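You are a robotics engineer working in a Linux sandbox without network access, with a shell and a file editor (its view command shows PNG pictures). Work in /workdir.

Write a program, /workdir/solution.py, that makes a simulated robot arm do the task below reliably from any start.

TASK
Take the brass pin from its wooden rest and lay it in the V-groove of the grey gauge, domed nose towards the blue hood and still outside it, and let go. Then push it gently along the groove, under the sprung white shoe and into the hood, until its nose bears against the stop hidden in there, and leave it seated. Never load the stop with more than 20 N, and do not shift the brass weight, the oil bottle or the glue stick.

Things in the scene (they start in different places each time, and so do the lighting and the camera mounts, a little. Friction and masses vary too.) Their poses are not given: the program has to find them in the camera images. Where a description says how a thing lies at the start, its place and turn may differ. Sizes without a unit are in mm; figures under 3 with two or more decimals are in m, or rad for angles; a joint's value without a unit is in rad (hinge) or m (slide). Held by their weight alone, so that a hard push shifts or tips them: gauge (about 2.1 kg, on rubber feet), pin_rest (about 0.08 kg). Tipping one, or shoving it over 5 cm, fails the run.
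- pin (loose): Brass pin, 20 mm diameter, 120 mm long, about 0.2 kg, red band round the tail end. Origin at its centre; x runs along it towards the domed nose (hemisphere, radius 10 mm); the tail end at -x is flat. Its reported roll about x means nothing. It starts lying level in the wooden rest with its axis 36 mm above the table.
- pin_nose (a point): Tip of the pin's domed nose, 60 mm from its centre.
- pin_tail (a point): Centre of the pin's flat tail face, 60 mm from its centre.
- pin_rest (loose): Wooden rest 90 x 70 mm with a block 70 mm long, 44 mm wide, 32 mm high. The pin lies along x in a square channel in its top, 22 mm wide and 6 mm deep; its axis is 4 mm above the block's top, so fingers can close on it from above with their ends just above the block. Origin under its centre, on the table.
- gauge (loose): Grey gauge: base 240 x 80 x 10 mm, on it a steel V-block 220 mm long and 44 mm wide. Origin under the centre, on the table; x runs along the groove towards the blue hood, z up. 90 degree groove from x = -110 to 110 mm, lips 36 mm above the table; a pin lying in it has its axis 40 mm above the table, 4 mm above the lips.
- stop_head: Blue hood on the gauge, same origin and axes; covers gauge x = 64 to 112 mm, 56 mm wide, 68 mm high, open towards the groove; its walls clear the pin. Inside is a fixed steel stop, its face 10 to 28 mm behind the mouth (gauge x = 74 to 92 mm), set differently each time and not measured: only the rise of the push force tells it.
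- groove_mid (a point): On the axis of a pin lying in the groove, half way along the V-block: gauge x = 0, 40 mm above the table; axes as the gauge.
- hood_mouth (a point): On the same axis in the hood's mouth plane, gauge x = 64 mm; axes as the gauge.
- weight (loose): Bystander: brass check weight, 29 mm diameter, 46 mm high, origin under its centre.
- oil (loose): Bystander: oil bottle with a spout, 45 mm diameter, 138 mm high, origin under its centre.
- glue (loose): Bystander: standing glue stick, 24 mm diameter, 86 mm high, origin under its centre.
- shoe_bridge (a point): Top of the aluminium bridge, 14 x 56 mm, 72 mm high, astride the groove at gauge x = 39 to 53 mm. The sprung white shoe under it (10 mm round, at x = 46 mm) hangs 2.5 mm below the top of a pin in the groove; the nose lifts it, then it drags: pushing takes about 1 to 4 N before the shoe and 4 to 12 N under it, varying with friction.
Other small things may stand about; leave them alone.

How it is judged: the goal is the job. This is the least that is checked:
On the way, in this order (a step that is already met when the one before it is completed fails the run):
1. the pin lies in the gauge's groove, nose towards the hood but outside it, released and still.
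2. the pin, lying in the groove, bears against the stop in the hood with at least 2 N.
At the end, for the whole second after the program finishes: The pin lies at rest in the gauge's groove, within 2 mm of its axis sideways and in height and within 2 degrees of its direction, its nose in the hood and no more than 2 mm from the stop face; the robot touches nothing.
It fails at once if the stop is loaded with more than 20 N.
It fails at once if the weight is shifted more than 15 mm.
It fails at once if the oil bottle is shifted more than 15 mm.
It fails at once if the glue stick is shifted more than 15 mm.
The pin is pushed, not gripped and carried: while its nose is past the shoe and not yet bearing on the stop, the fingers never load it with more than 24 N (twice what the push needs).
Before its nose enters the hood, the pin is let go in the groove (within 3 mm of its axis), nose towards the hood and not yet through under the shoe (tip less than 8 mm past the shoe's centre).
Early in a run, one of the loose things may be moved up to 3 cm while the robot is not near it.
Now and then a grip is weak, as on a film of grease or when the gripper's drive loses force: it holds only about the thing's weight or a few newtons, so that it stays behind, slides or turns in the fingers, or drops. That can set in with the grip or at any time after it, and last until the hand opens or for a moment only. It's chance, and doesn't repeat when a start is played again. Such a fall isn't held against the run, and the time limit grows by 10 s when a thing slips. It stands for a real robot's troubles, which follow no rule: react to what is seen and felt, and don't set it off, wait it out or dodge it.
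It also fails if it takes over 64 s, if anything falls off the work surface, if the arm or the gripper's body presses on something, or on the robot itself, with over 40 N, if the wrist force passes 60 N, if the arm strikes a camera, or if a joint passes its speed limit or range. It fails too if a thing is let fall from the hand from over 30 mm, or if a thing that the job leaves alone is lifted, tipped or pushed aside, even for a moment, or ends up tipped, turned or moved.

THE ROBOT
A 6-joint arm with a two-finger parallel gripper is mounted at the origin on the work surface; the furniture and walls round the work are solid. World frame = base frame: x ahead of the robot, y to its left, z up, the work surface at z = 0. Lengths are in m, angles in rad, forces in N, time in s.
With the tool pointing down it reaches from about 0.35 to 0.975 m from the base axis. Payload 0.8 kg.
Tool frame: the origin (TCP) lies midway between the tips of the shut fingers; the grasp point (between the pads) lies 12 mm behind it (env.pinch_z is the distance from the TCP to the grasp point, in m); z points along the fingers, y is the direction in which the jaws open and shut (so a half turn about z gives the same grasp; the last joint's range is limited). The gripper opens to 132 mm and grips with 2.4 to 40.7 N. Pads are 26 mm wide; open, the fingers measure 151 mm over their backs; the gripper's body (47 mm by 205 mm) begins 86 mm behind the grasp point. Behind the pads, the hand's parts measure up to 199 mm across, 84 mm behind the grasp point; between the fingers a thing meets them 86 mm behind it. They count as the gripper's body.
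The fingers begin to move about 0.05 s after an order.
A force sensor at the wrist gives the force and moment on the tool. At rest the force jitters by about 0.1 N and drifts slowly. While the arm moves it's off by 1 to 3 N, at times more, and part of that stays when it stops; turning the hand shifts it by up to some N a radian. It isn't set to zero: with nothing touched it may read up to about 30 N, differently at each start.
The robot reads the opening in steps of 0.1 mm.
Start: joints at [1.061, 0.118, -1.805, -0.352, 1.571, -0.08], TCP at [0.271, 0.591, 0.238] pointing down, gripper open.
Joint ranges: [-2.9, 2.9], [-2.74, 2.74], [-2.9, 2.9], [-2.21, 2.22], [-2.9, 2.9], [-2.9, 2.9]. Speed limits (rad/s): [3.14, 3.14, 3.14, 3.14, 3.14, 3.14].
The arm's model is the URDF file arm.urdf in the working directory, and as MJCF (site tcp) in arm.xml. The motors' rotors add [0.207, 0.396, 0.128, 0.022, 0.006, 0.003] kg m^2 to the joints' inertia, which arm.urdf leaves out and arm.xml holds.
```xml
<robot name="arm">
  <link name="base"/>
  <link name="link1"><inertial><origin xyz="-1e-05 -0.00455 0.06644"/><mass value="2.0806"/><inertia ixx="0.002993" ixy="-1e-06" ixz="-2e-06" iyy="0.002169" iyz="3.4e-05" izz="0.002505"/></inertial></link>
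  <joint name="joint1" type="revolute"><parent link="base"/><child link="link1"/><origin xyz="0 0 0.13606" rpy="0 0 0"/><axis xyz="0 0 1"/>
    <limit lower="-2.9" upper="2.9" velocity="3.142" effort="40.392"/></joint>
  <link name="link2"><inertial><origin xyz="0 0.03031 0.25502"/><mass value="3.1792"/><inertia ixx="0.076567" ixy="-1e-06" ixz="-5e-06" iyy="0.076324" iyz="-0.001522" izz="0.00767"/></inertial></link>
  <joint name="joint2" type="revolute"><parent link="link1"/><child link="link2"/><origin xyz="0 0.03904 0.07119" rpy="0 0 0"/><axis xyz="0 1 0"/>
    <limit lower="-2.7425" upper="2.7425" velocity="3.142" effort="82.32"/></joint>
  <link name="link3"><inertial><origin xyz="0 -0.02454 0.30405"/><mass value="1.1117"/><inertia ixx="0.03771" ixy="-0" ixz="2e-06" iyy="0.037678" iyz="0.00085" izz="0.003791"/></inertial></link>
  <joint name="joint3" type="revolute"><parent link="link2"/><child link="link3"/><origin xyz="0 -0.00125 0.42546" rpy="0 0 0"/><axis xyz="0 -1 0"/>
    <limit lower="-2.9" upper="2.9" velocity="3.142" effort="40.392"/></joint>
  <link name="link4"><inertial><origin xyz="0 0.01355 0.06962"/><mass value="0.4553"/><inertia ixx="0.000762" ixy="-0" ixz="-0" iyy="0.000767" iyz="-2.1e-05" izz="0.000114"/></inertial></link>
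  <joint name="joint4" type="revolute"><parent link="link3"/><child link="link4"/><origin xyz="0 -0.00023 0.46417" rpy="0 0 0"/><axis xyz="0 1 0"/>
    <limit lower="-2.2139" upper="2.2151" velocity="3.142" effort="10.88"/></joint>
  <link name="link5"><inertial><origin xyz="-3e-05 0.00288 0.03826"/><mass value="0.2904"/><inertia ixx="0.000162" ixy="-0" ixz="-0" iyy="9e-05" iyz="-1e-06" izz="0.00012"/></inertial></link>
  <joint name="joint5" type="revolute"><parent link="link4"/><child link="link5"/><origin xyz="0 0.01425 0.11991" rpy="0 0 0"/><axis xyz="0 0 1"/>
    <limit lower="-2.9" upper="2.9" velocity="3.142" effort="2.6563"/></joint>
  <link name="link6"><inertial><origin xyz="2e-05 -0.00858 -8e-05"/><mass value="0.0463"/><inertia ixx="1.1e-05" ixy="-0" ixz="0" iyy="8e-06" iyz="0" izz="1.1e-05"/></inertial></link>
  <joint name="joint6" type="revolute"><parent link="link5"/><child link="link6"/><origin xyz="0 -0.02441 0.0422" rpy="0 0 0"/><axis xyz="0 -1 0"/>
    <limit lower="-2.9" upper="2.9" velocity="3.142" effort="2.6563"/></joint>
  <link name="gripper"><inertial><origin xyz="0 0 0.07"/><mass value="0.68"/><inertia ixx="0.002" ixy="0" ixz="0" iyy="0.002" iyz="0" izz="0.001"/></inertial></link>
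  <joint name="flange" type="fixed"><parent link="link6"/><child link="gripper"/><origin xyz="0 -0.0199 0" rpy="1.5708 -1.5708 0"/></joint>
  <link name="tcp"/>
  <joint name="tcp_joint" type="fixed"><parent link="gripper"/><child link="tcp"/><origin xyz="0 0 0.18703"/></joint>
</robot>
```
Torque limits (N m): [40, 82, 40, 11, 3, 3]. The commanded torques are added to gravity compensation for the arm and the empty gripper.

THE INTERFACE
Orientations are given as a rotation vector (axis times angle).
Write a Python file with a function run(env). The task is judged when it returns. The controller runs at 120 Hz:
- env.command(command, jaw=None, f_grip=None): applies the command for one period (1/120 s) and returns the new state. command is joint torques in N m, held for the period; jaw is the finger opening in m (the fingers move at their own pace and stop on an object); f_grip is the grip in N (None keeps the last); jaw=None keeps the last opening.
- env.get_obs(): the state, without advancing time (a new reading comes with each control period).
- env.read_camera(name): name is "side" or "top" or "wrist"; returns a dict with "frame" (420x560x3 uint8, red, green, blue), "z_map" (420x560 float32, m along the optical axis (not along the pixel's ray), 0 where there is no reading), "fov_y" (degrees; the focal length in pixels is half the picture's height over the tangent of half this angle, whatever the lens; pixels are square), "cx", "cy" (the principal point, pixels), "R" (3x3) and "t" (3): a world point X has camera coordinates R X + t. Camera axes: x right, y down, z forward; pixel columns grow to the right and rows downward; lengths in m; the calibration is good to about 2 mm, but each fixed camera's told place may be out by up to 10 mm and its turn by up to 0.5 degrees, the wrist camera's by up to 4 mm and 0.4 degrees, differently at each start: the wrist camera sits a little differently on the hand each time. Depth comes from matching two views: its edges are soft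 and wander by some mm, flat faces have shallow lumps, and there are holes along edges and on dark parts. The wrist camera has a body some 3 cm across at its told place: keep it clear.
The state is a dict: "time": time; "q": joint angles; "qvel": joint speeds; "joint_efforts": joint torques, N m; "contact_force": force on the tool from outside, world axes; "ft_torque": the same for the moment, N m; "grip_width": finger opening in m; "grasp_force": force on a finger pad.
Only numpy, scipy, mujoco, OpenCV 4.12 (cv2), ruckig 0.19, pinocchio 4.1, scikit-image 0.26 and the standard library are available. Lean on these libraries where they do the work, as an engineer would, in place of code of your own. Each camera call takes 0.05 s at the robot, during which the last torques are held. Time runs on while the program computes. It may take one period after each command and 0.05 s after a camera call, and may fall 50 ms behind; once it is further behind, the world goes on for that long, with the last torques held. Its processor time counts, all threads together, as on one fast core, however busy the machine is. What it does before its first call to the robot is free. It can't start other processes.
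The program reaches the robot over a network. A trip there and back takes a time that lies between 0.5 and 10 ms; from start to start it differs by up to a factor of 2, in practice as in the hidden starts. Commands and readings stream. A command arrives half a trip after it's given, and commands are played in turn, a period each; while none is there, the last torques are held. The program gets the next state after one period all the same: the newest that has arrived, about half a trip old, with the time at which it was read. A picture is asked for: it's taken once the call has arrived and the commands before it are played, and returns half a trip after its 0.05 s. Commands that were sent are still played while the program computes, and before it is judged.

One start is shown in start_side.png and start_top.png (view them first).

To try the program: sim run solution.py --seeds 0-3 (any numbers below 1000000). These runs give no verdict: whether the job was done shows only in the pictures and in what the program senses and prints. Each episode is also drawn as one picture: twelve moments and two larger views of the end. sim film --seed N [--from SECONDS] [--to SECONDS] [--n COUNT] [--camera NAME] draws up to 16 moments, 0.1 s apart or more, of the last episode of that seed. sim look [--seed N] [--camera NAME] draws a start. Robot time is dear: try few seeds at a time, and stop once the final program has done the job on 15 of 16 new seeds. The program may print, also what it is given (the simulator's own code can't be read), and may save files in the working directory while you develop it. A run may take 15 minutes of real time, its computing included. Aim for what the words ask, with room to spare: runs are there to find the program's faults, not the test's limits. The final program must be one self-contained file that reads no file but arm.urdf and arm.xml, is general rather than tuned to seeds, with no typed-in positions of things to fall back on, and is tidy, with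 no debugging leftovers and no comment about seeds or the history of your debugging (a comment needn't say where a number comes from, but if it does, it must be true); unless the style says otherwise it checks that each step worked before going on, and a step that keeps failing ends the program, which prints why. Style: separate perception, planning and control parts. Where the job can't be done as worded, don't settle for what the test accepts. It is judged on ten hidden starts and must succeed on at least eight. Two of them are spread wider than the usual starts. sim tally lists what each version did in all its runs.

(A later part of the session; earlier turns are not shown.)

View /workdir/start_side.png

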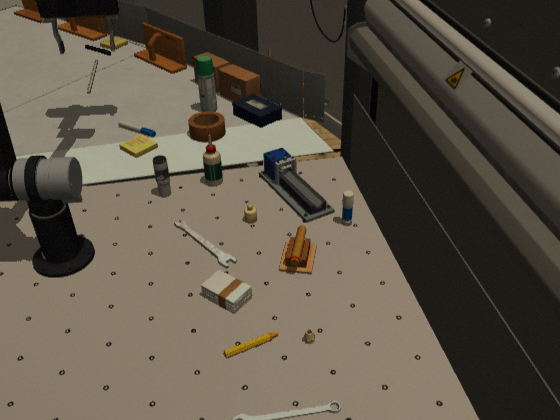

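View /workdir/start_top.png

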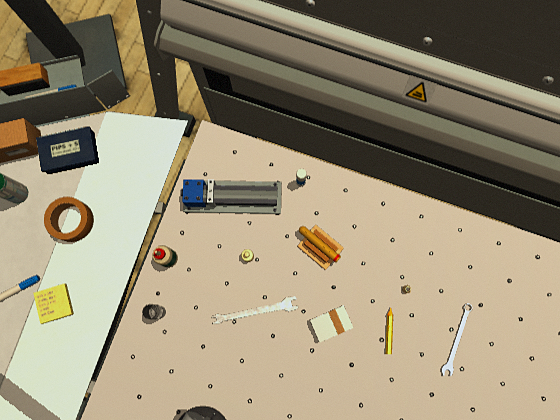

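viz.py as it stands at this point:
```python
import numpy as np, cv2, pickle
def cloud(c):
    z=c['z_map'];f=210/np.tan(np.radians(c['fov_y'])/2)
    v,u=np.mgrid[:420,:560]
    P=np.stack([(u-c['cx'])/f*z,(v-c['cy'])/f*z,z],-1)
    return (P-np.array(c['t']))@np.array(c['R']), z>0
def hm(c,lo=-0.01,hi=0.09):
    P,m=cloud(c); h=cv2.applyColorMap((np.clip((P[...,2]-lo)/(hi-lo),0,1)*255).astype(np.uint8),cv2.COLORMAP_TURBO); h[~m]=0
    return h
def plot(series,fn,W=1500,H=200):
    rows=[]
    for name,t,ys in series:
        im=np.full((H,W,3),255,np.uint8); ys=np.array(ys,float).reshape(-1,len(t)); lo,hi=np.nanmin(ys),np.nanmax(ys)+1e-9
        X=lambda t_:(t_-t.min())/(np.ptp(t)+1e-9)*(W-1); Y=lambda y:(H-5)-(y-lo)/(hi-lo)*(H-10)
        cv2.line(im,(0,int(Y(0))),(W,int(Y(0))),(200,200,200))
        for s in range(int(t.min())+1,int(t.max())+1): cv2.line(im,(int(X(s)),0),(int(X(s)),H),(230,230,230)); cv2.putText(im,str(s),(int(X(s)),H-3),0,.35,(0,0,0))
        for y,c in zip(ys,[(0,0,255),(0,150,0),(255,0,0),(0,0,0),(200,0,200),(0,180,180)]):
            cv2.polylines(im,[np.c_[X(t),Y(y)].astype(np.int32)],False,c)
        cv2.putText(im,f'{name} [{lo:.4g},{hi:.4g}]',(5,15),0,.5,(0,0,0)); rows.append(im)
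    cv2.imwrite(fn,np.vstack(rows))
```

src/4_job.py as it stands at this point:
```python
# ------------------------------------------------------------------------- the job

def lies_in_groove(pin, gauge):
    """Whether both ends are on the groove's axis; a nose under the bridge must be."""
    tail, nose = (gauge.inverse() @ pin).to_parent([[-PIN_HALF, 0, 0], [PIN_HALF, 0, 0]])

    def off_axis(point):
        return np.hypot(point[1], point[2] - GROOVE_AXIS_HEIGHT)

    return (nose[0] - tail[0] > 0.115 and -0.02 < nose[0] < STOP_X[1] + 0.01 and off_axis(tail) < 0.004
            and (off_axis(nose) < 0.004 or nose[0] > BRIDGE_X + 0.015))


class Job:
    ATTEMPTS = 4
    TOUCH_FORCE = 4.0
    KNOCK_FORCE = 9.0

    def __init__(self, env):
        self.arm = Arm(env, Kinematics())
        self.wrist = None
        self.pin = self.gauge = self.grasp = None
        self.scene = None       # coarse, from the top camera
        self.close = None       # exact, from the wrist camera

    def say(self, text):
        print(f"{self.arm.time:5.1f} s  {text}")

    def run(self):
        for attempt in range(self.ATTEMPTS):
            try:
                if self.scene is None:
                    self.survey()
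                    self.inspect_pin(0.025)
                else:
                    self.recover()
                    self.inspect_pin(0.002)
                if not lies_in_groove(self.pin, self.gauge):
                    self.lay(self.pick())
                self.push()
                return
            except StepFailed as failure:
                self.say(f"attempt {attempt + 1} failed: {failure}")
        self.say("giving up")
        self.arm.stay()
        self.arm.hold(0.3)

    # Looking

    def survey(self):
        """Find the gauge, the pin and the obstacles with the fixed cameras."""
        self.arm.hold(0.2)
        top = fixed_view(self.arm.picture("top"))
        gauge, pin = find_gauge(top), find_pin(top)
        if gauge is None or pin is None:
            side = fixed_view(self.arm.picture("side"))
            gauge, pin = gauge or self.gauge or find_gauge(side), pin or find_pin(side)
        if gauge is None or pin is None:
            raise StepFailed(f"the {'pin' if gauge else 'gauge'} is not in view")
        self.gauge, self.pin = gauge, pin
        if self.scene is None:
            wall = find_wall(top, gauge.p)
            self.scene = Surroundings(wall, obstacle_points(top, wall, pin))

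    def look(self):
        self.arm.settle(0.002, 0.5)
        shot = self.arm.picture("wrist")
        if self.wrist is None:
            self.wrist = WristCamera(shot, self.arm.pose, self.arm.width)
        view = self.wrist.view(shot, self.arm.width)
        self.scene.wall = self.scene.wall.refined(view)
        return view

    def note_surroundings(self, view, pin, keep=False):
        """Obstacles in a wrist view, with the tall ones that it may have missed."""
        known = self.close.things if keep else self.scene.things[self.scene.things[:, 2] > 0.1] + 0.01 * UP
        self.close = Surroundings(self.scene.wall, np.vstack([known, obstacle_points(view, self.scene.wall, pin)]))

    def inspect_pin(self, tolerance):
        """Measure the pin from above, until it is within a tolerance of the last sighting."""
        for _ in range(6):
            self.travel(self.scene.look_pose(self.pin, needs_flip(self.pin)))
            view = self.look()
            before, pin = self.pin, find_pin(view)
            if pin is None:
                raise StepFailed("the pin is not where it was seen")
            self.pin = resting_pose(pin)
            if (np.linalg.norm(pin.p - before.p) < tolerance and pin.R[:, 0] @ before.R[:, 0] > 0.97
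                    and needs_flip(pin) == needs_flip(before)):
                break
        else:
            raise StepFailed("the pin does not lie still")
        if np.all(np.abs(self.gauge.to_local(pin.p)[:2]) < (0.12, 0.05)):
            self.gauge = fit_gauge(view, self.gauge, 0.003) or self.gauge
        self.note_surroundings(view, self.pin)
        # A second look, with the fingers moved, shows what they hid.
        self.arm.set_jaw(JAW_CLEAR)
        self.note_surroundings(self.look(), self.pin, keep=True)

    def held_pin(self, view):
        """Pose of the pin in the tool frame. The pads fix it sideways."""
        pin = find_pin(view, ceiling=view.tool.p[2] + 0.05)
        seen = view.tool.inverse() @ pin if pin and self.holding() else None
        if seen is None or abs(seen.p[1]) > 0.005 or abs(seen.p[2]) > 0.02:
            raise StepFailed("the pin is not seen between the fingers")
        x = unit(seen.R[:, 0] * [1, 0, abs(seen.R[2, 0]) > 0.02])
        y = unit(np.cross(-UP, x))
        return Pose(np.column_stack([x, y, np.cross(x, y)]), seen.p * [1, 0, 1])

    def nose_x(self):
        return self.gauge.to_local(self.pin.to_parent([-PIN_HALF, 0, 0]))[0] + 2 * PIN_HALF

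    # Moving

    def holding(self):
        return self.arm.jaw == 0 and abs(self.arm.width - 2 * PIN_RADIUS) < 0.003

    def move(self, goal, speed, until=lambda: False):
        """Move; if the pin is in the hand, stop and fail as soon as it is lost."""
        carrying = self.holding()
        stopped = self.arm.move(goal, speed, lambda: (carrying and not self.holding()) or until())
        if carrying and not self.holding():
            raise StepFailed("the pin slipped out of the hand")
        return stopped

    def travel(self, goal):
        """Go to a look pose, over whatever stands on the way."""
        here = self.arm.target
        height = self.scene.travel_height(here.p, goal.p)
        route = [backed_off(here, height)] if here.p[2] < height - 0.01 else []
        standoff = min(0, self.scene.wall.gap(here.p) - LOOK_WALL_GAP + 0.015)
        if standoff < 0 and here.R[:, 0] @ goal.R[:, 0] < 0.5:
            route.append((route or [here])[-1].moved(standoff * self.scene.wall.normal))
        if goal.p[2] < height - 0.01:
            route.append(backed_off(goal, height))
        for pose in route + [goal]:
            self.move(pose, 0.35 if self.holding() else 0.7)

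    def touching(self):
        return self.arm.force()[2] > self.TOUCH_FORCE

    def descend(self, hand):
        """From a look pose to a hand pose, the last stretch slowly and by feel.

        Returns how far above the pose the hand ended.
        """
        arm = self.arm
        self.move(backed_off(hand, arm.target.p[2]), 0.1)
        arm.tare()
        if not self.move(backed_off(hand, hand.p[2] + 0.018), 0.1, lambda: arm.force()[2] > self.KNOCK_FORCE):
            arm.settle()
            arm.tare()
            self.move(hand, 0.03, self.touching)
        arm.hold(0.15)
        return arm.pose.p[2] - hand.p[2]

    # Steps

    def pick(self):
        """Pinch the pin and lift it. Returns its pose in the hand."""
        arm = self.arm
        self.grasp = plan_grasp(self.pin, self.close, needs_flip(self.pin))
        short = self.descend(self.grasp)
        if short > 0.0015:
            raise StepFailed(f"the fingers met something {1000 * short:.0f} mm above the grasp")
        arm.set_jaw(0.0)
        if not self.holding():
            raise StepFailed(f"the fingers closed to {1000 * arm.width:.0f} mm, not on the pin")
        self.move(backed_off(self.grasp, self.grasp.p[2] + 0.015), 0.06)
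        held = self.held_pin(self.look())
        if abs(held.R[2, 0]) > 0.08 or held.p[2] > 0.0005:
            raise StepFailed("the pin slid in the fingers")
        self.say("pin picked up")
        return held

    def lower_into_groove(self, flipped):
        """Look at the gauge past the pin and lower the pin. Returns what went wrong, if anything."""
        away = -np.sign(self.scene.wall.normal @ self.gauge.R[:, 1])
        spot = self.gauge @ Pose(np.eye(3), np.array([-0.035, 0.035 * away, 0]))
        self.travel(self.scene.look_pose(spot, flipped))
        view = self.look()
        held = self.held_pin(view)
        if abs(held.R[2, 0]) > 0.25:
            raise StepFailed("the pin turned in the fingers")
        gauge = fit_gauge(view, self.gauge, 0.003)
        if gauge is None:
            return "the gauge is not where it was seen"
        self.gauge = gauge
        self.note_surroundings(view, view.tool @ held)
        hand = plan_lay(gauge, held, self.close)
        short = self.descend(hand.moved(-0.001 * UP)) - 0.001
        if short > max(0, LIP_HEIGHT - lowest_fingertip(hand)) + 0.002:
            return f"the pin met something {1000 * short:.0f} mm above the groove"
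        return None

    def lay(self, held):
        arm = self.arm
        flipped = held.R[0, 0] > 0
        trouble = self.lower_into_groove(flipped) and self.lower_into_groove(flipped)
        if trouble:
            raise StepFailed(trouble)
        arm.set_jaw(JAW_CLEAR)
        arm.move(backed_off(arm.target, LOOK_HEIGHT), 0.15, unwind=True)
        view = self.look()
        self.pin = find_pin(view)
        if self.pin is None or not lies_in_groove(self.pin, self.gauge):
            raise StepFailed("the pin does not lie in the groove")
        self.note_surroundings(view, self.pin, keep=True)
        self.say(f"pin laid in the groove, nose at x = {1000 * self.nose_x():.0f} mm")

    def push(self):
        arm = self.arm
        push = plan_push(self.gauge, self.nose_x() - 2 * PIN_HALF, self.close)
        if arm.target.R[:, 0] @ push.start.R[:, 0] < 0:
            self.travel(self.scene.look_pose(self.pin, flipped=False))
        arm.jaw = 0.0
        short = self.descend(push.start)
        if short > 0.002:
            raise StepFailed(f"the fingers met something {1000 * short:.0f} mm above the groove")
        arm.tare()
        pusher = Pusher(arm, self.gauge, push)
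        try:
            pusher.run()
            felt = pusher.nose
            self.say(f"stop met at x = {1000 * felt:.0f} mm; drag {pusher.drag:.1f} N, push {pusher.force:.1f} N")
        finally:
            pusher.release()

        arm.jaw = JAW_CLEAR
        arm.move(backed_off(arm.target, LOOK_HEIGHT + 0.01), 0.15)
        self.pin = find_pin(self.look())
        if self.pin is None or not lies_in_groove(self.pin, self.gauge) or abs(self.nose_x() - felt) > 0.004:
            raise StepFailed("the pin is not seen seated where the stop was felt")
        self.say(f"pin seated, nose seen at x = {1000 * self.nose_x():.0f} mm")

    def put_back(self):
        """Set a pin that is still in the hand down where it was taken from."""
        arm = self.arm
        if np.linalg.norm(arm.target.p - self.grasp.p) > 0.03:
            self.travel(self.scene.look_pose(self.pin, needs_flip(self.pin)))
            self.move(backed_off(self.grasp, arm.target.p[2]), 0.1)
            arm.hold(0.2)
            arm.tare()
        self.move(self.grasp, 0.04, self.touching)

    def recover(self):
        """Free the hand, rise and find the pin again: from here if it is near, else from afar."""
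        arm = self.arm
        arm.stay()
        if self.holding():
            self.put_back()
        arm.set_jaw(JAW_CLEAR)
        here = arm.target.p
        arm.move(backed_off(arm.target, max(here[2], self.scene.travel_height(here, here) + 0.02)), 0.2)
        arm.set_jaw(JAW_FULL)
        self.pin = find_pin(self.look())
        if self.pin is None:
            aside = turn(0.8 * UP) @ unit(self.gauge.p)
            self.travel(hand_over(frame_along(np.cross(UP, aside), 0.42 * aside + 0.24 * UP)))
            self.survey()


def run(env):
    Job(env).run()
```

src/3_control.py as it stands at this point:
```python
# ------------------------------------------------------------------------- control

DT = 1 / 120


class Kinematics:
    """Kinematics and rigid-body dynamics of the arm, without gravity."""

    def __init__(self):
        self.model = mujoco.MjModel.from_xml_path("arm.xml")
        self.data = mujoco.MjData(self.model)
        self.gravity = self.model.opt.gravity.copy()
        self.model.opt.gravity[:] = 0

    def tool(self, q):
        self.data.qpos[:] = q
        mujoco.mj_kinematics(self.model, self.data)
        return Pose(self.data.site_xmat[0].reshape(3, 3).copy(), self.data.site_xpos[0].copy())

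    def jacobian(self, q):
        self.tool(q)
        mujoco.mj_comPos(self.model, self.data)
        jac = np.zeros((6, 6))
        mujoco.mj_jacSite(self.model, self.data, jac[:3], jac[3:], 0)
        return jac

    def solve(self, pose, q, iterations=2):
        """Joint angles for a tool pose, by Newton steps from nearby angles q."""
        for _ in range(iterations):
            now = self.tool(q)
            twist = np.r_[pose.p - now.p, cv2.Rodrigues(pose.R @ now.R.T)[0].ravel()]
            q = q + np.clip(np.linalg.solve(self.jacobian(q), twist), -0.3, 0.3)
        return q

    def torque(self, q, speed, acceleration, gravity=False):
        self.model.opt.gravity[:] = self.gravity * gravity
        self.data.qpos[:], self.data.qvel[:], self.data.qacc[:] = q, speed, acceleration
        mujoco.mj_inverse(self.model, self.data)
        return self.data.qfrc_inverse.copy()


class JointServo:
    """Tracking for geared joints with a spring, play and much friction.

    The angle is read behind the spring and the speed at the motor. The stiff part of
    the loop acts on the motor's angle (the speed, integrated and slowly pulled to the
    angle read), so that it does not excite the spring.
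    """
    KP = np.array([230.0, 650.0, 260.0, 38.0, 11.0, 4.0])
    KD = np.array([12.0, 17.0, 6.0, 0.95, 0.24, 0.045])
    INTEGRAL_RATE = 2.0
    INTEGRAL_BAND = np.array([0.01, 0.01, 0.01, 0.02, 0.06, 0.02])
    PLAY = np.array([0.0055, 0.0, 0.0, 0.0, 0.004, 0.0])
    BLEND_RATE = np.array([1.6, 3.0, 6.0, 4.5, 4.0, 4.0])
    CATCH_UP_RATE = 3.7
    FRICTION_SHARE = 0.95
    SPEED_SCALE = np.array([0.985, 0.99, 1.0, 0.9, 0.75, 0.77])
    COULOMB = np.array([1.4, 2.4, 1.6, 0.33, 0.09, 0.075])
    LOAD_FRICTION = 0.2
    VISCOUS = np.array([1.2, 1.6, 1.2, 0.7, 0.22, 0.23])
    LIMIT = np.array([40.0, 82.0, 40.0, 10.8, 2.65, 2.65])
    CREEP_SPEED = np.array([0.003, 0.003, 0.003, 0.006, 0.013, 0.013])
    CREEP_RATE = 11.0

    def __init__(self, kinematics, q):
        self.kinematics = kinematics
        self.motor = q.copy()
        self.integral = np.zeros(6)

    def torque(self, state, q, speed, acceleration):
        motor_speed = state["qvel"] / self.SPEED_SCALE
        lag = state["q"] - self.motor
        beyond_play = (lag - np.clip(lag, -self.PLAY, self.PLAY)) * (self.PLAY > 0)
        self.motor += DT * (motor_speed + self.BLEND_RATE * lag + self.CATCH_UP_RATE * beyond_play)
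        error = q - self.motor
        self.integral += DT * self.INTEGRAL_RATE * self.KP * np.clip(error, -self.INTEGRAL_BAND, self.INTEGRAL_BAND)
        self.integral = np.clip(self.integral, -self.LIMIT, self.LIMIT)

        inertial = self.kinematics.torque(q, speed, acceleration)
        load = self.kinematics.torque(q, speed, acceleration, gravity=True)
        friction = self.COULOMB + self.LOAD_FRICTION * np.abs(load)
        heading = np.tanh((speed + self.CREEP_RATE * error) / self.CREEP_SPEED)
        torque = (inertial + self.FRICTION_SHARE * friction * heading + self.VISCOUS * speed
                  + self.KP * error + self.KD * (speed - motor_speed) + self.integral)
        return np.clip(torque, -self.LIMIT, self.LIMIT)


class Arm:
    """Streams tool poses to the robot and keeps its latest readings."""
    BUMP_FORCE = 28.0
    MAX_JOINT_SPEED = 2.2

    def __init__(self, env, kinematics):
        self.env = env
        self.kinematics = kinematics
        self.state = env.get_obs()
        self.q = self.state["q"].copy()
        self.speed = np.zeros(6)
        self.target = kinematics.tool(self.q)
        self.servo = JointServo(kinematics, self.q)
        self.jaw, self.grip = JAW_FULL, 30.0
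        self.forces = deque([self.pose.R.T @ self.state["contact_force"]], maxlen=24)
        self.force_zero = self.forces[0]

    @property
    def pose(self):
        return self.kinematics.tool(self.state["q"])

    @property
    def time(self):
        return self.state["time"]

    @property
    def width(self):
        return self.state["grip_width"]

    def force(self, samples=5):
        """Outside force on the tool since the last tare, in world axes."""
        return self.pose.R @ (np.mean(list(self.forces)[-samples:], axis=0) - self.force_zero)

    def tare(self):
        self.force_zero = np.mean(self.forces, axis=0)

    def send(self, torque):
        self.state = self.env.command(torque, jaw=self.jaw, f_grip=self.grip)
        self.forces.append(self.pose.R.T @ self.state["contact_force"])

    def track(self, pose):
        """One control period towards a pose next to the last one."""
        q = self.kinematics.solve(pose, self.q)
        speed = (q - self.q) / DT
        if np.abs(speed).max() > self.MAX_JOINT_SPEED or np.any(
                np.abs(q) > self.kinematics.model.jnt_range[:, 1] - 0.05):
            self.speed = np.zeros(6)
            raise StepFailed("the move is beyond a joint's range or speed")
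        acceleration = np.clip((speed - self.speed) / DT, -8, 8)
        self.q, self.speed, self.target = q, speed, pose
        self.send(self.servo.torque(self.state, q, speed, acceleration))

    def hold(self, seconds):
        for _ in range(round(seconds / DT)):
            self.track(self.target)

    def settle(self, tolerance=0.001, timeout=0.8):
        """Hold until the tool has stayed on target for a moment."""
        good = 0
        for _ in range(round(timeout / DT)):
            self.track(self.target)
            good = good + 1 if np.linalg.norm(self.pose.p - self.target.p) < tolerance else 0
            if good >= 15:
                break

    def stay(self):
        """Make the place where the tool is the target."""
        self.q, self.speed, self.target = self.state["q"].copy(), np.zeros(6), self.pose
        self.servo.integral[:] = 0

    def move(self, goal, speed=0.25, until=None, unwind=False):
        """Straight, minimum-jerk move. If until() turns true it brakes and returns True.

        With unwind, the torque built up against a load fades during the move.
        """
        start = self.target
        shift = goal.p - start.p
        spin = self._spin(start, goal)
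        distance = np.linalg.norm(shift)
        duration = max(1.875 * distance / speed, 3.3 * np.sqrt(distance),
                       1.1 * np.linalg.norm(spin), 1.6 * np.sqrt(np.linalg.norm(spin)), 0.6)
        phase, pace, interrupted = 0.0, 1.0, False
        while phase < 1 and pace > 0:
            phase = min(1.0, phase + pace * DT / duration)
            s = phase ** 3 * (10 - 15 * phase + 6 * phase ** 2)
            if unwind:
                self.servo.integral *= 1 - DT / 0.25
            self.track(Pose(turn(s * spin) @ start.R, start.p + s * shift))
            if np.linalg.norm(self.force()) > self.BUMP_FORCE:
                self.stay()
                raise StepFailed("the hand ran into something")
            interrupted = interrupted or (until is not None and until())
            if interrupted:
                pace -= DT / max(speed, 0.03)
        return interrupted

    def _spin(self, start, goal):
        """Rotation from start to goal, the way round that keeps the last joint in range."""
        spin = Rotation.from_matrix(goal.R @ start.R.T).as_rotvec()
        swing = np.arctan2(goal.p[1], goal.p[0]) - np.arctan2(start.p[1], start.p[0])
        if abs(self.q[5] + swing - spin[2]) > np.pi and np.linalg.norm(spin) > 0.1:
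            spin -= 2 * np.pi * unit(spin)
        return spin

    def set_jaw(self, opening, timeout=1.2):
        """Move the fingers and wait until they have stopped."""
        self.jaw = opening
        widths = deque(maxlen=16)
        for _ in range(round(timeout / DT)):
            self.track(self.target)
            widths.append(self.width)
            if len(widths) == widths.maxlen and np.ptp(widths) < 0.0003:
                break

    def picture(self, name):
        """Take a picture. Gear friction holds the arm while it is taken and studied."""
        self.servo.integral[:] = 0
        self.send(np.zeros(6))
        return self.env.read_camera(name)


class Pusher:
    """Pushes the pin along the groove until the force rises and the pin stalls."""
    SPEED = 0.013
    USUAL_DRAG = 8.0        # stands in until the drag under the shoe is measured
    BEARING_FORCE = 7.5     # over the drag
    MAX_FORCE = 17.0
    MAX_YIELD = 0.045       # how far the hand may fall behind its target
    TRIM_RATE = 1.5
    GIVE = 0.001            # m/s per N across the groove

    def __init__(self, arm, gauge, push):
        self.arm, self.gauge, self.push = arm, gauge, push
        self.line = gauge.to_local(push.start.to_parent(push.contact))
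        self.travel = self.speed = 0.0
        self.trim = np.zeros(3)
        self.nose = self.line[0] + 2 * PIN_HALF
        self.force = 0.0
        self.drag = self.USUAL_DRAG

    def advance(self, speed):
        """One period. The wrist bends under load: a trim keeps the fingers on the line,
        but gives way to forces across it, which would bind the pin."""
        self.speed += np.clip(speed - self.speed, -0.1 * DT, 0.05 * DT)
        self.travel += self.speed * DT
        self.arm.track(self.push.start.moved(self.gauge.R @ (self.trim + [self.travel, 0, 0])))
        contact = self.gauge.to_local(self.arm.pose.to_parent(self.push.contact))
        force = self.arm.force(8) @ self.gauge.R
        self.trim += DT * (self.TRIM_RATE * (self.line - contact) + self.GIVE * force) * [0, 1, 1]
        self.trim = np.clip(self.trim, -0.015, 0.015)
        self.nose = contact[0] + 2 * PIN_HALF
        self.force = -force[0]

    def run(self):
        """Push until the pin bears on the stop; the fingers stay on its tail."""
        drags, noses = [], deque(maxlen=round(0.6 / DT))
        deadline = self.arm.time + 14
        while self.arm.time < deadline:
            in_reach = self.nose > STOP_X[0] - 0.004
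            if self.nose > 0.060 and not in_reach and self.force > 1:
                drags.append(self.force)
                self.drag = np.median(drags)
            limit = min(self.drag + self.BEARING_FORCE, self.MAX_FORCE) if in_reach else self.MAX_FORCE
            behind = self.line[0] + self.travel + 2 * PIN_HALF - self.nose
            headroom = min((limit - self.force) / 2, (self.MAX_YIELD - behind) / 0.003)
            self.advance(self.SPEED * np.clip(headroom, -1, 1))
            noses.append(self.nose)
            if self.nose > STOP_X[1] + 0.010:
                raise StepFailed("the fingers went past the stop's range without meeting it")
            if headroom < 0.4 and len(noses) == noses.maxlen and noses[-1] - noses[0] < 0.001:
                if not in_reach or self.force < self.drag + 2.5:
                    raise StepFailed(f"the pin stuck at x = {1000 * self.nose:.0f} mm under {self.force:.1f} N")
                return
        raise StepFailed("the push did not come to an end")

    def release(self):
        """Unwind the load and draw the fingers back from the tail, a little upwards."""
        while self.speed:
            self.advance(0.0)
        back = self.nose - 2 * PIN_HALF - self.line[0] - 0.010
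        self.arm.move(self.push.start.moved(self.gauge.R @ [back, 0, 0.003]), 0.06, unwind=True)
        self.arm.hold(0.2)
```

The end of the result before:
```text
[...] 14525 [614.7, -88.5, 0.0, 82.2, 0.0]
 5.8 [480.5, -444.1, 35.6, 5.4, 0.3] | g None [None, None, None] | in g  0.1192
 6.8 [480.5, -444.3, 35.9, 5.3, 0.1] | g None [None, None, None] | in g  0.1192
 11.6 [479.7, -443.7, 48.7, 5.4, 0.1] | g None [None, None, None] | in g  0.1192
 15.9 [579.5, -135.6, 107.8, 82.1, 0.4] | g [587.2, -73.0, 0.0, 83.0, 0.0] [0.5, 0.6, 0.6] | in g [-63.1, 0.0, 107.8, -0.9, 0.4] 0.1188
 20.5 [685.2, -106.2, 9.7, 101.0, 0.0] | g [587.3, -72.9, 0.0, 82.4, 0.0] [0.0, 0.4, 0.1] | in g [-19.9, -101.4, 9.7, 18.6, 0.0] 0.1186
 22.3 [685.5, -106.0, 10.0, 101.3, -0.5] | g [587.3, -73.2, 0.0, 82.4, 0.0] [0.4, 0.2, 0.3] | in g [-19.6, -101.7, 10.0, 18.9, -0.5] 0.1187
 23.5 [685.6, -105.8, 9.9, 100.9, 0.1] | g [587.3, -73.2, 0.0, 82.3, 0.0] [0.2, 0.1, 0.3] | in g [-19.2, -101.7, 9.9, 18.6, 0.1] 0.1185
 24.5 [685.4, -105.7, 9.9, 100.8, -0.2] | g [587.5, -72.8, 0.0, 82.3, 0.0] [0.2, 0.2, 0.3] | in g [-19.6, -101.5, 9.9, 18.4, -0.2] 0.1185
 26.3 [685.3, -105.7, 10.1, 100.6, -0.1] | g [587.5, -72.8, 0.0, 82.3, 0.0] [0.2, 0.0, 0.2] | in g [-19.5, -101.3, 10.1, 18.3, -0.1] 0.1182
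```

```bash
cd /workdir; sh build.sh; sim run dev.py --seeds 5,7,11,12
```

```text
seed 5: stopped at 6.87 s: the program stopped with an error, or used up its computing time (6.87 s, 0.09 s of it while the program computed)
  peaks (forces smoothed over 0.04 s; joint_speed as a share of its limit): {'wrist_N': 3.95, 'joint_speed': 0.37}
  printed:
    Traceback (most recent call last):
      File "/workdir/dev.py", line 1089, in run
        try: job.run()
             ~~~~~~~^^
      File "/workdir/dev.py", line 838, in run
        self.lay(self.pick())
                 ~~~~~~~~~^^
      File "/workdir/dev.py", line 962, in pick
        short = self.descend(self.grasp)
      File "/workdir/dev.py", line 1086, in d2
        r=de(self,h,u);print('   descend err',(h.to_local(a.pose.p)*1e3).round(1),'F',a.force().round(1));return r
    TypeError: Job.descend() takes 2 positional arguments but 3 were given
       plan grasp the pin roll 0 wall 52.9 things 1000.0 z 32.7 s 0
    log 14525
seed 7: stopped at 6.31 s: the program stopped with an error, or used up its computing time (6.31 s, 0.09 s of it while the program computed)
  peaks (forces smoothed over 0.04 s; joint_speed as a share of its limit): {'wrist_N': 3.95, 'joint_speed': 0.39}
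  printed:
    Traceback (most recent call last):
      File "/workdir/dev.py", line 1089, in run
        try: job.run()
             ~~~~~~~^^
      File "/workdir/dev.py", line 838, in run
        self.lay(self.pick())
                 ~~~~~~~~~^^
      File "/workdir/dev.py", line 962, in pick
        short = self.descend(self.grasp)
      File "/workdir/dev.py", line 1086, in d2
        r=de(self,h,u);print('   descend err',(h.to_local(a.pose.p)*1e3).round(1),'F',a.force().round(1));return r
    TypeError: Job.descend() takes 2 positional arguments but 3 were given
       plan grasp the pin roll -2 wall 9.7 things 1000.0 z 32.7 s -18
    log 17421
seed 11: stopped at 6.40 s: the program stopped with an error, or used up its computing time (6.4 s, 0.06 s of it while the program computed)
  peaks (forces smoothed over 0.04 s; joint_speed as a share of its limit): {'wrist_N': 3.95, 'joint_speed': 0.41}
  printed:
    Traceback (most recent call last):
      File "/workdir/dev.py", line 1089, in run
        try: job.run()
             ~~~~~~~^^
      File "/workdir/dev.py", line 838, in run
        self.lay(self.pick())
                 ~~~~~~~~~^^
      File "/workdir/dev.py", line 962, in pick
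        short = self.descend(self.grasp)
      File "/workdir/dev.py", line 1086, in d2
        r=de(self,h,u);print('   descend err',(h.to_local(a.pose.p)*1e3).round(1),'F',a.force().round(1));return r
    TypeError: Job.descend() takes 2 positional arguments but 3 were given
       plan grasp the pin roll -4 wall 9.9 things 1000.0 z 33.4 s -24
    log 48737
seed 12: stopped at 5.79 s: the program stopped with an error, or used up its computing time (5.79 s, 0.08 s of it while the program computed)
  peaks (forces smoothed over 0.04 s; joint_speed as a share of its limit): {'wrist_N': 3.95, 'joint_speed': 0.42}
  printed:
    Traceback (most recent call last):
      File "/workdir/dev.py", line 1089, in run
        try: job.run()
             ~~~~~~~^^
      File "/workdir/dev.py", line 838, in run
        self.lay(self.pick())
                 ~~~~~~~~~^^
      File "/workdir/dev.py", line 962, in pick
        short = self.descend(self.grasp)
      File "/workdir/dev.py", line 1086, in d2
        r=de(self,h,u);print('   descend err',(h.to_local(a.pose.p)*1e3).round(1),'F',a.force().round(1));return r
    TypeError: Job.descend() takes 2 positional arguments but 3 were given
       plan grasp the pin roll 0 wall 130.4 things 60.3 z 32.7 s 0
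    log 25050
seed 5 drawn, picture: /workdir/pics/film_24_5.png
seed 7 drawn, picture: /workdir/pics/film_24_7.png
seed 11 drawn, picture: /workdir/pics/film_24_11.png
seed 12 drawn, picture: /workdir/pics/film_24_12.png
4 run
```

```bash
cd /workdir; sed -i 's/def d2(self,h,u=None)/def d2(self,h)/; s/de(self,h,u)/de(self,h)/' build.sh; sh build.sh; wc -l src/* solution.py; sim run dev.py --seeds 5,7,11
```

```text
   77 src/0_head.py
  285 src/1_perception.py
  166 src/2_planning.py
  271 src/3_control.py
  264 src/4_job.py
 1063 solution.py
 2126 total
seed 5: stopped at 64.00 s: out of time (64.0 s, 0.07 s of it while the program computed)
  peaks (forces smoothed over 0.04 s; joint_speed as a share of its limit): {'wrist_N': 10.2, 'joint_speed': 0.37}
  printed:
       plan grasp the pin roll 0 wall 52.9 things 1000.0 z 32.7 s 0
       descend err [-0.5 -0.2 -0.6] F [ 0.  -0.2  0.4]
       held [ 0.6 -0.4 -2.5] [-0.1  0.2]
     11.3 s  pin picked up
       held [ 0.5 -0.4 -2.6] [0.1 0.2]
       plan lay the pin down roll 0 wall 32.3 things 54.8 z 37.4 
       descend err [-0.   0.6 -1.2] F [-4.3  0.8  5. ]
     20.5 s  pin laid in the groove, nose at x = 30 mm
       plan get behind the pin roll 0 wall 19.3 things 120.2 z 41.8 
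       descend err [-0.4  0.  -0.1] F [ 0.1 -0.1 -0. ]
     32.4 s  attempt 1 failed: the fingers went past the stop's range without meeting it
       plan get behind the pin roll 0 wall 33.4 things 82.4 z 41.8 
       descend err [-0.3 -0.1 -0.2] F [ 0.1 -0.   0.2]
     45.2 s  attempt 2 failed: the fingers went past the stop's range without meeting it
       plan get behind the pin roll 0 wall 37.6 things 82.5 z 41.8 
       descend err [-0.6  0.1 -0.1] F [-0.1 -0.2  0.1]
     58.3 s  attempt 3 failed: the fingers went past the stop's range without meeting it
       plan get behind the pin roll 0 wall 43.3 things 82.8 z 41.8 
    log 14525
seed 7: ran (31.39 s, 0.06 s of it while the program computed)
  peaks (forces smoothed over 0.04 s; joint_speed as a share of its limit): {'wrist_N': 10.26, 'joint_speed': 0.39}
  printed:
       plan grasp the pin roll -2 wall 9.5 things 1000.0 z 32.7 s -18
       descend err [ 0.  -0.  -0.1] F [-0.3  0.2  0. ]
       held [-18.   -0.4  -2.9] [-0.5  0.3]
     10.7 s  pin picked up
       held [-18.3  -0.8  -3. ] [-0.7  0.3]
       plan lay the pin down roll 0 wall 156.1 things 73.7 z 37.0 
       descend err [ 1.6 -0.1 -1.6] F [-4.2  1.3  6. ]
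     18.4 s  pin laid in the groove, nose at x = 29 mm
       plan get behind the pin roll 0 wall 148.1 things 123.8 z 41.8 
       descend err [ 0.  -0.2 -0.3] F [ 0.1 -0.5  0.2]
     27.6 s  stop met at x = 81 mm; drag 3.1 N, push 9.9 N
     30.0 s  pin seated, nose seen at x = 80 mm
    log 17421
seed 11: stopped at 64.00 s: out of time (64.0 s)
  peaks (forces smoothed over 0.04 s; joint_speed as a share of its limit): {'wrist_N': 10.4, 'joint_speed': 0.41}
  printed:
       plan grasp the pin roll -4 wall 9.9 things 1000.0 z 33.4 s -24
       descend err [ 0.  -0.3 -0.4] F [0.  0.2 0.1]
       held [-23.8   0.   -2.8] [-1.  1.]
     10.8 s  pin picked up
       held [-23.8  -0.5  -2.8] [-0.5  0.8]
       plan lay the pin down roll -4 wall 11.3 things 79.6 z 37.2 
       descend err [ 0.1  0.  -1.9] F [-5.5  1.2  5.8]
     19.0 s  pin laid in the groove, nose at x = 30 mm
       plan get behind the pin roll -4 wall 8.8 things 121.5 z 42.5 
       descend err [-0.5 -0.1 -0.1] F [0.2 0.1 0. ]
     30.5 s  attempt 1 failed: the fingers went past the stop's range without meeting it
       plan get behind the pin roll -2 wall 9.8 things 81.4 z 42.2 
       descend err [-0.3 -0.  -0.1] F [-0.  -0.  -0.1]
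     43.2 s  attempt 2 failed: the fingers went past the stop's range without meeting it
       plan get behind the pin roll 0 wall 9.6 things 81.4 z 41.8 
       descend err [-0.6  0.  -0.2] F [ 0.   0.1 -0.2]
     56.7 s  attempt 3 failed: the fingers went past the stop's range without meeting it
       plan get behind the pin roll 0 wall 13.1 things 81.5 z 41.8 
    log 48737
seed 5 drawn, picture: /workdir/pics/film_27_5.png
seed 7 drawn, picture: /workdir/pics/film_27_7.png
seed 11 drawn, picture: /workdir/pics/film_27_11.png
3 run
```

```bash
cd /workdir; sim film --seed 5 --from 24 --to 33 --n 12 --camera wrist;  sim film --seed 11 --from 22 --to 64 --n 12 --camera top; ls -t pics | head -3
```

View /workdir/pics/film_27_5.png

```text
picture: /workdir/pics/part_0_5.png
picture: /workdir/pics/part_1_11.png
part_1_11.png
part_0_5.png
film_27_11.png
```

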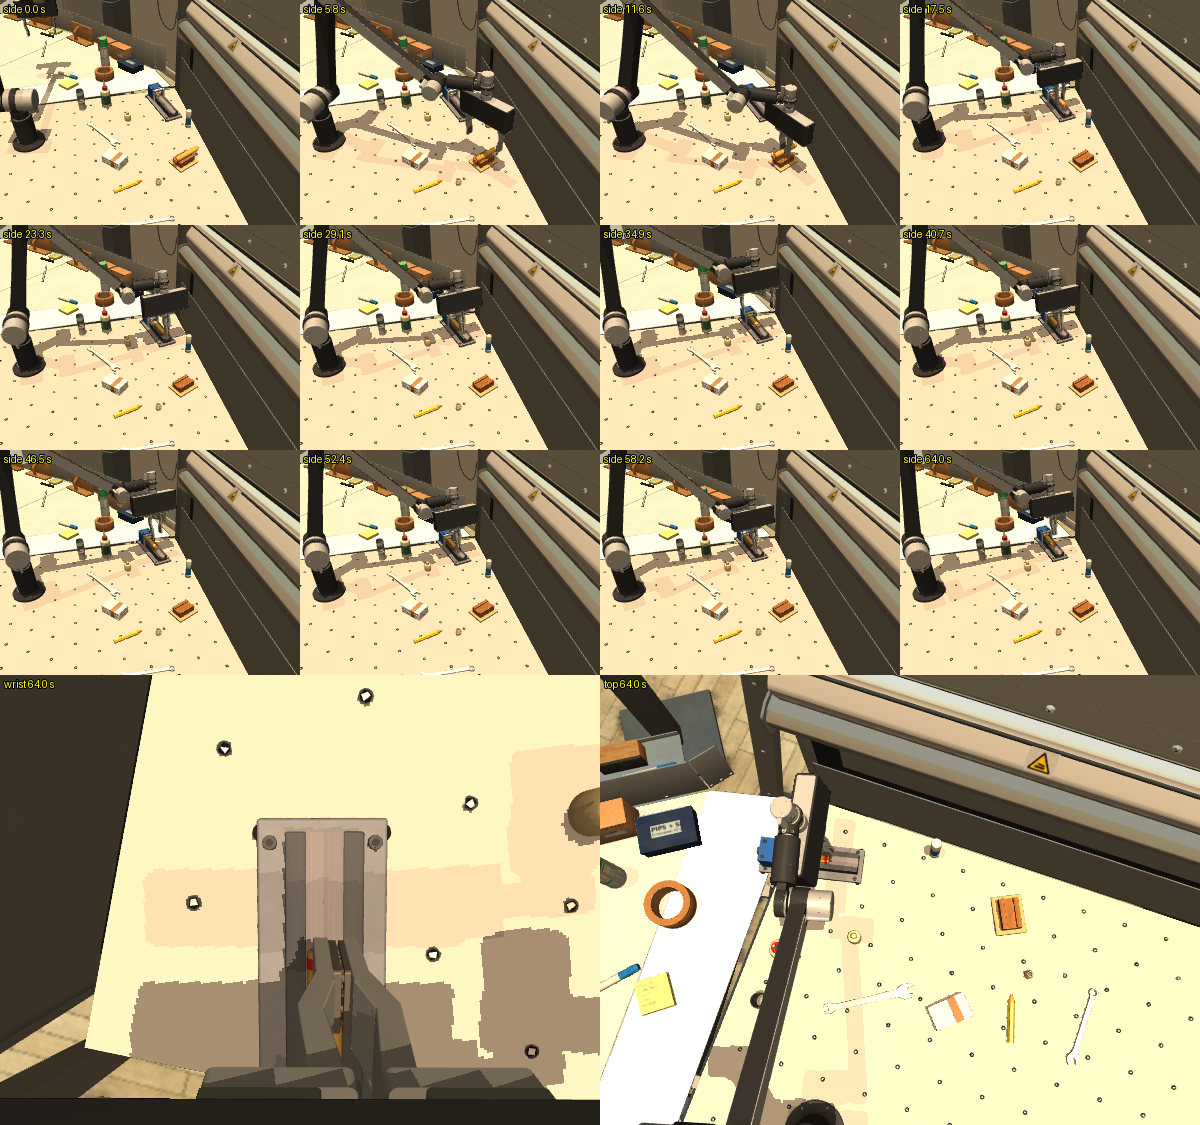

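```bash
cd /workdir; cat > showp.py <<'E'
from viz import *
import sys
S=[]
for tag in sys.argv[1:]:
    L,P,X=pickle.load(open('data/r%s.pkl'%tag,'rb'));g=np.where(np.diff(X[:,0])>.5)[0];X=X[:g[0]] if len(g) else X
    S+=[(tag+' F fy fz',X[:,0],[X[:,2],X[:,7],X[:,8]]),('nose, ref; yz err x10',X[:,0],[X[:,1]*1e3,(X[:,3]+X[0,1])*1e3,X[:,10]*1e4,X[:,11]*1e4])]
plot(S,'m.png',H=220)
E
python showp.py 14525 48737 17421
```

View /workdir/m.png

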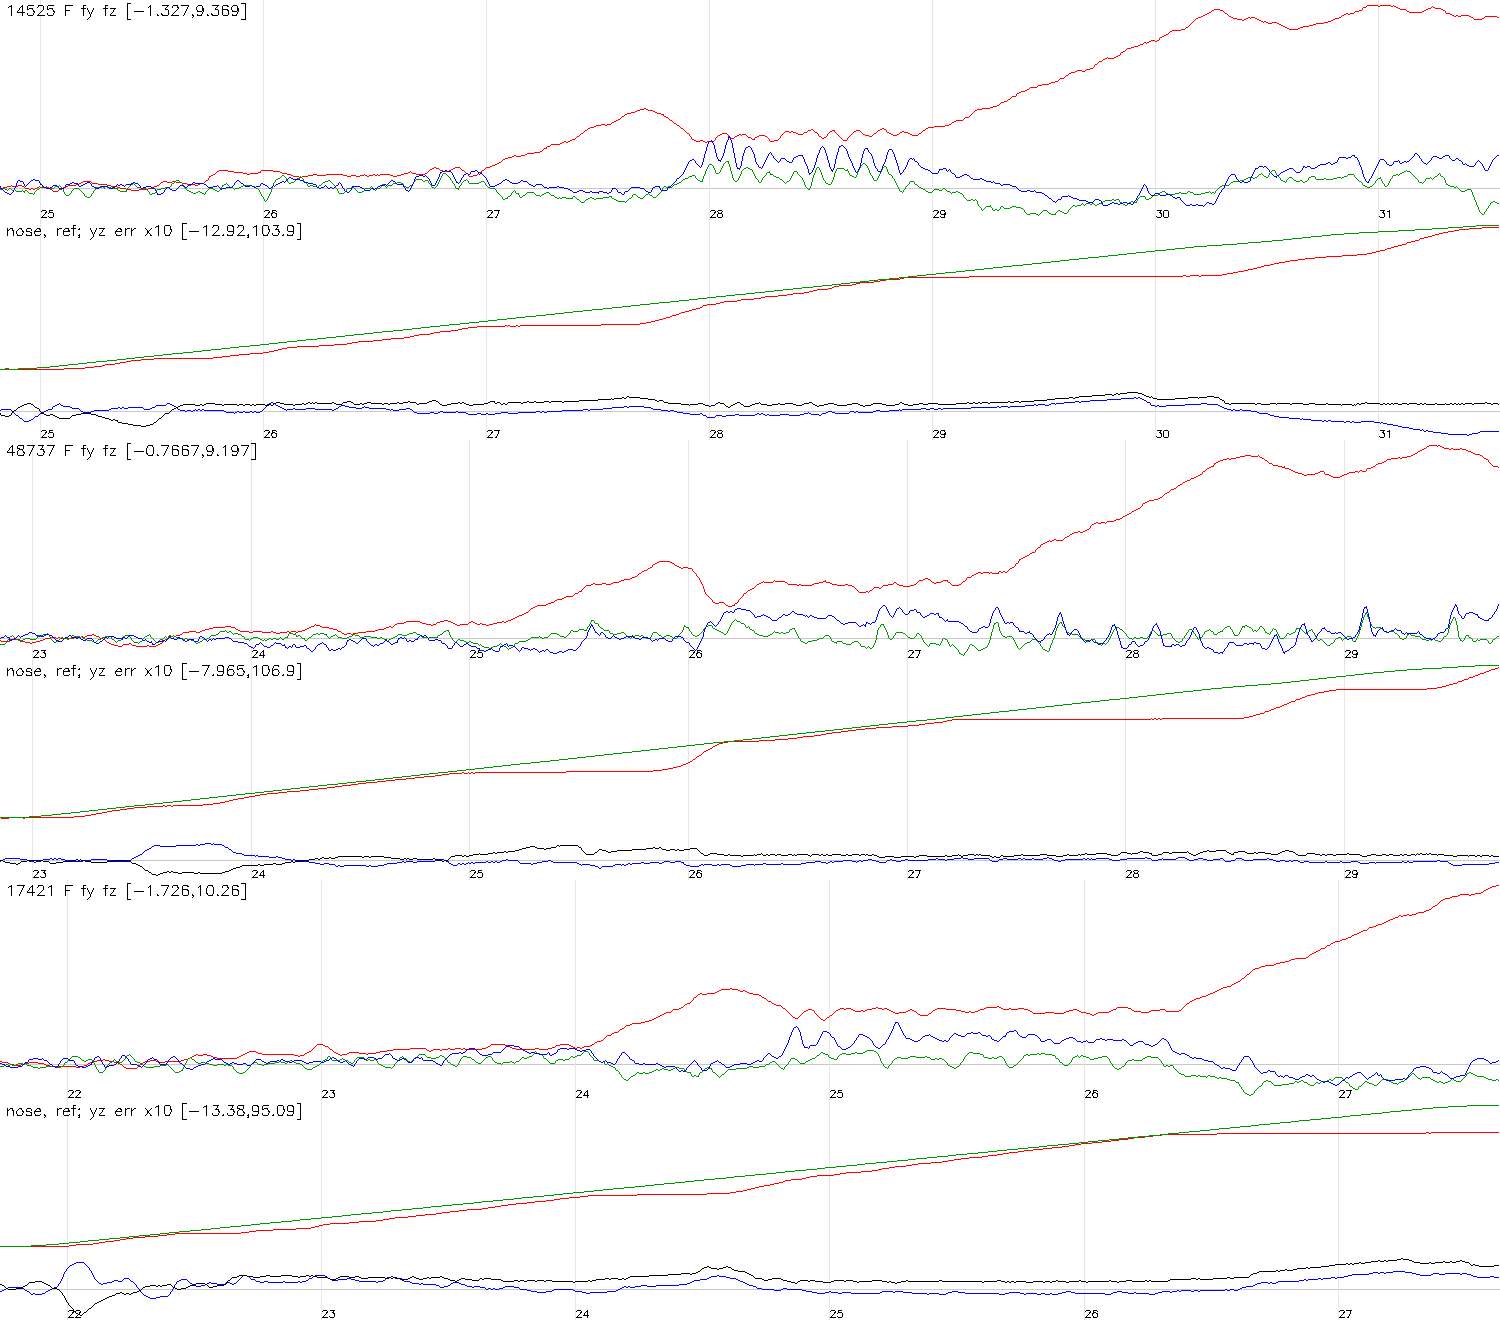

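```bash
cd /workdir; python - <<'E'
def rep(a,b):
    global s
    assert a in s,a
    s=s.replace(a,b)
s=open('src/3_control.py').read()
i=s.index('    def run(self):');j=s.index('    def release')
s=s[:i]+'''    def run(self):
        """Push until the pin bears on the stop; the fingers stay on its tail."""
        drags, noses = [], deque(maxlen=round(0.4 / DT))
        stalled, bearing, blocked = False, 0.0, 0.0
        deadline = self.arm.time + 14
        while self.arm.time < deadline:
            in_reach = self.nose > STOP_X[0] - 0.004
            if self.nose > 0.060 and not in_reach and self.force > 1:
                drags.append(self.force)
                self.drag = np.median(drags)
            limit = min(self.drag + self.PRESS, self.MAX_FORCE) if in_reach else self.MAX_FORCE
            behind = self.line[0] + self.travel + 2 * PIN_HALF - self.nose
            headroom = min(limit - self.force, (self.MAX_YIELD - behind) / 0.003)
            self.advance(self.SPEED * np.clip(headroom, -1, 1))

            noses.append(self.nose)
            still = len(noses) == noses.maxlen and noses[-1] - noses[0] < 0.001
            risen = in_reach and self.force > self.drag + self.RISE
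            stalled = risen and (stalled or still)
            bearing = bearing + DT if stalled else 0.0
            blocked = blocked + DT if still and headroom < 0.5 else 0.0
            if bearing > 0.6:
                return
            if blocked > 1.0:
                raise StepFailed(f"the pin stuck at x = {1000 * self.nose:.0f} mm under {self.force:.1f} N")
            if self.nose > STOP_X[1] + 0.012:
                raise StepFailed("the fingers went past the stop's range without meeting it")
        raise StepFailed("the push did not come to an end")

'''+s[j:]
i=s.index("    USUAL_DRAG");j=s.index("    MAX_FORCE")
s=s[:i]+'''    RISE = 2.8              # over the drag: this much tells the stop
    PRESS = 4.7             # over the drag: no more, or the gauge itself slides
'''+s[j:]
rep("self.drag = self.USUAL_DRAG","self.drag = drag        # stands in until it is measured under the shoe")
rep("def __init__(self, arm, gauge, push):","def __init__(self, arm, gauge, push, drag):")
open('src/3_control.py','w').write(s)
s=open('src/4_job.py').read()
rep("Pusher(arm, self.gauge, push)","Pusher(arm, self.gauge, push, self.drag)")
rep("            pusher.release()\n","            self.drag = pusher.drag\n            pusher.release()\n")
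rep("        self.wrist = None\n","        self.wrist = None\n        self.drag = 4.0\n")
rep('''        self.pin = find_pin(self.look())
        if self.pin is None or not lies_in_groove(self.pin, self.gauge) or abs(self.nose_x() - felt) > 0.004:
            raise StepFailed("the pin is not seen seated where the stop was felt")
''','''        view = self.look()
        self.pin = find_pin(view)
        if self.pin is None or abs(self.nose_x() - felt) > 0.004:
            raise StepFailed("the pin is not seen where the stop was felt")
        self.gauge = fit_gauge(view, self.gauge, 0.003) or self.gauge
        if not lies_in_groove(self.pin, self.gauge) or self.nose_x() < STOP_X[0] - 0.004:
            raise StepFailed("the pin is not seen seated in the hood")
''')
rep("self.descend(hand.moved(-0.001 * UP)) - 0.001","self.descend(hand)")
rep("TOUCH_FORCE = 4.0","TOUCH_FORCE = 3.5")
rep('''        trouble = self.lower_into_groove(flipped) and self.lower_into_groove(flipped)
        if trouble:
            raise StepFailed(trouble)
''','''        for _ in range(2):
            trouble = self.lower_into_groove(flipped)
            if trouble is None:
                break
            self.say(trouble)
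        else:
            raise StepFailed("the pin could not be laid in the groove")
''')
open('src/4_job.py','w').write(s)
E
sh build.sh; sim run dev.py --seeds 5,11,2,8,14
```

```text
seed 5: ran (33.9 s, 0.07 s of it while the program computed)
  peaks (forces smoothed over 0.04 s; joint_speed as a share of its limit): {'wrist_N': 7.84, 'joint_speed': 0.37}
  printed:
       plan grasp the pin roll 0 wall 52.9 things 1000.0 z 32.7 s 0
       descend err [-0.5 -0.2 -0.6] F [ 0.  -0.2  0.4]
       held [ 0.6 -0.4 -2.5] [-0.1  0.2]
     11.3 s  pin picked up
       held [ 0.5 -0.4 -2.6] [0.1 0.2]
       plan lay the pin down roll 0 wall 32.3 things 54.8 z 37.4 
       descend err [-0.1  0.4 -0.4] F [-3.2  0.6  4.1]
     20.6 s  pin laid in the groove, nose at x = 30 mm
       plan get behind the pin roll 0 wall 19.3 things 121.7 z 41.8 
       descend err [-0.7 -0.5 -0.4] F [ 0.1 -0.2  0.1]
     30.2 s  stop met at x = 75 mm; drag 2.7 N, push 7.4 N
     32.5 s  pin seated, nose seen at x = 75 mm
    log 14525
seed 11: ran (32.39 s)
  peaks (forces smoothed over 0.04 s; joint_speed as a share of its limit): {'wrist_N': 7.63, 'joint_speed': 0.41}
  printed:
       plan grasp the pin roll -4 wall 9.9 things 1000.0 z 33.4 s -24
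       descend err [ 0.  -0.3 -0.4] F [0.  0.2 0.1]
       held [-23.8   0.   -2.8] [-1.  1.]
     10.8 s  pin picked up
       held [-23.8  -0.5  -2.8] [-0.5  0.8]
       plan lay the pin down roll -4 wall 11.3 things 79.6 z 37.2 
       descend err [ 0.2 -0.4 -1.3] F [-4.3  0.9  5. ]
     19.1 s  pin laid in the groove, nose at x = 30 mm
       plan get behind the pin roll -4 wall 8.7 things 121.1 z 42.5 
       descend err [-0.3  0.1 -0.1] F [0.1 0.4 0.1]
     28.6 s  stop met at x = 77 mm; drag 2.7 N, push 7.7 N
     31.0 s  pin seated, nose seen at x = 76 mm
    log 48737
seed 2: ran (32.53 s, 0.07 s of it while the program computed)
  peaks (forces smoothed over 0.04 s; joint_speed as a share of its limit): {'wrist_N': 8.35, 'joint_speed': 0.36}
  printed:
       plan grasp the pin roll 0 wall 112.6 things 116.1 z 32.7 s 0
       descend err [-0.2 -0.4 -0.4] F [ 0.1 -0.2  0.3]
       held [ 0.5 -0.5 -2.5] [-0.  -0.1]
     11.1 s  pin picked up
       held [ 0.2 -0.7 -2.5] [-0.1 -0. ]
       plan lay the pin down roll -10 wall 11.3 things 55.1 z 37.6 
       descend err [-0.1 -0.6 -1.7] F [-2.8  0.4  3.9]
     18.2 s  pin laid in the groove, nose at x = 30 mm
       plan get behind the pin roll -12 wall 9.1 things 44.7 z 43.9 
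       descend err [-0.6  0.1 -0.2] F [-0.1 -0.2 -0.3]
     28.7 s  stop met at x = 84 mm; drag 3.0 N, push 8.2 N
     31.2 s  pin seated, nose seen at x = 85 mm
    log 2407
seed 8: ran (33.97 s, 0.07 s of it while the program computed)
  peaks (forces smoothed over 0.04 s; joint_speed as a share of its limit): {'wrist_N': 7.69, 'joint_speed': 0.42}
  printed:
       plan grasp the pin roll 0 wall 46.6 things 68.5 z 32.7 s 0
       descend err [-0.3  0.3 -0.1] F [ 0.1 -0.  -0.1]
       held [ 1.  -0.2 -2.5] [ 0.  -0.1]
     11.4 s  pin picked up
       held [ 0.9 -0.3 -2.6] [-0.2 -0.1]
       plan lay the pin down roll 0 wall 140.3 things 52.9 z 37.4 
       descend err [ 0.3 -0.3 -0.5] F [ 0.1 -0.3 -0.3]
     19.8 s  pin laid in the groove, nose at x = 30 mm
       plan get behind the pin roll 0 wall 109.5 things 116.0 z 41.8 
       descend err [-0.6 -0.  -0. ] F [-0.3  0.2 -0.2]
     30.4 s  stop met at x = 90 mm; drag 2.7 N, push 7.5 N
     32.6 s  pin seated, nose seen at x = 90 mm
    log 1162
seed 14: ran (32.5 s, 0.07 s of it while the program computed)
  peaks (forces smoothed over 0.04 s; joint_speed as a share of its limit): {'wrist_N': 7.42, 'joint_speed': 0.32}
  printed:
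       plan grasp the pin roll 0 wall 11.0 things 39.8 z 32.7 s 0
       descend err [-0.3  0.  -0.2] F [-0.1  0.1  0.1]
       held [ 0.4 -0.4 -3.1] [-0.2  0.1]
     10.5 s  pin picked up
       held [ 0.4 -0.4 -3.2] [-0.1  0.2]
       plan lay the pin down roll 0 wall 118.2 things 54.5 z 36.8 
       descend err [ 1.8  0.1 -0.8] F [-0.9  0.1  1.9]
     18.6 s  pin laid in the groove, nose at x = 28 mm
       plan get behind the pin roll 0 wall 84.7 things 94.1 z 41.8 
       descend err [-0.1 -0.4 -0.3] F [-0.1  0.   0.2]
     28.9 s  stop met at x = 85 mm; drag 2.4 N, push 7.2 N
     31.1 s  pin seated, nose seen at x = 84 mm
    log 40238
seed 2 drawn, picture: /workdir/pics/film_32_2.png
seed 5 drawn, picture: /workdir/pics/film_32_5.png
seed 8 drawn, picture: /workdir/pics/film_32_8.png
seed 11 drawn, picture: /workdir/pics/film_32_11.png
seed 14 drawn, picture: /workdir/pics/film_32_14.png
5 run
```

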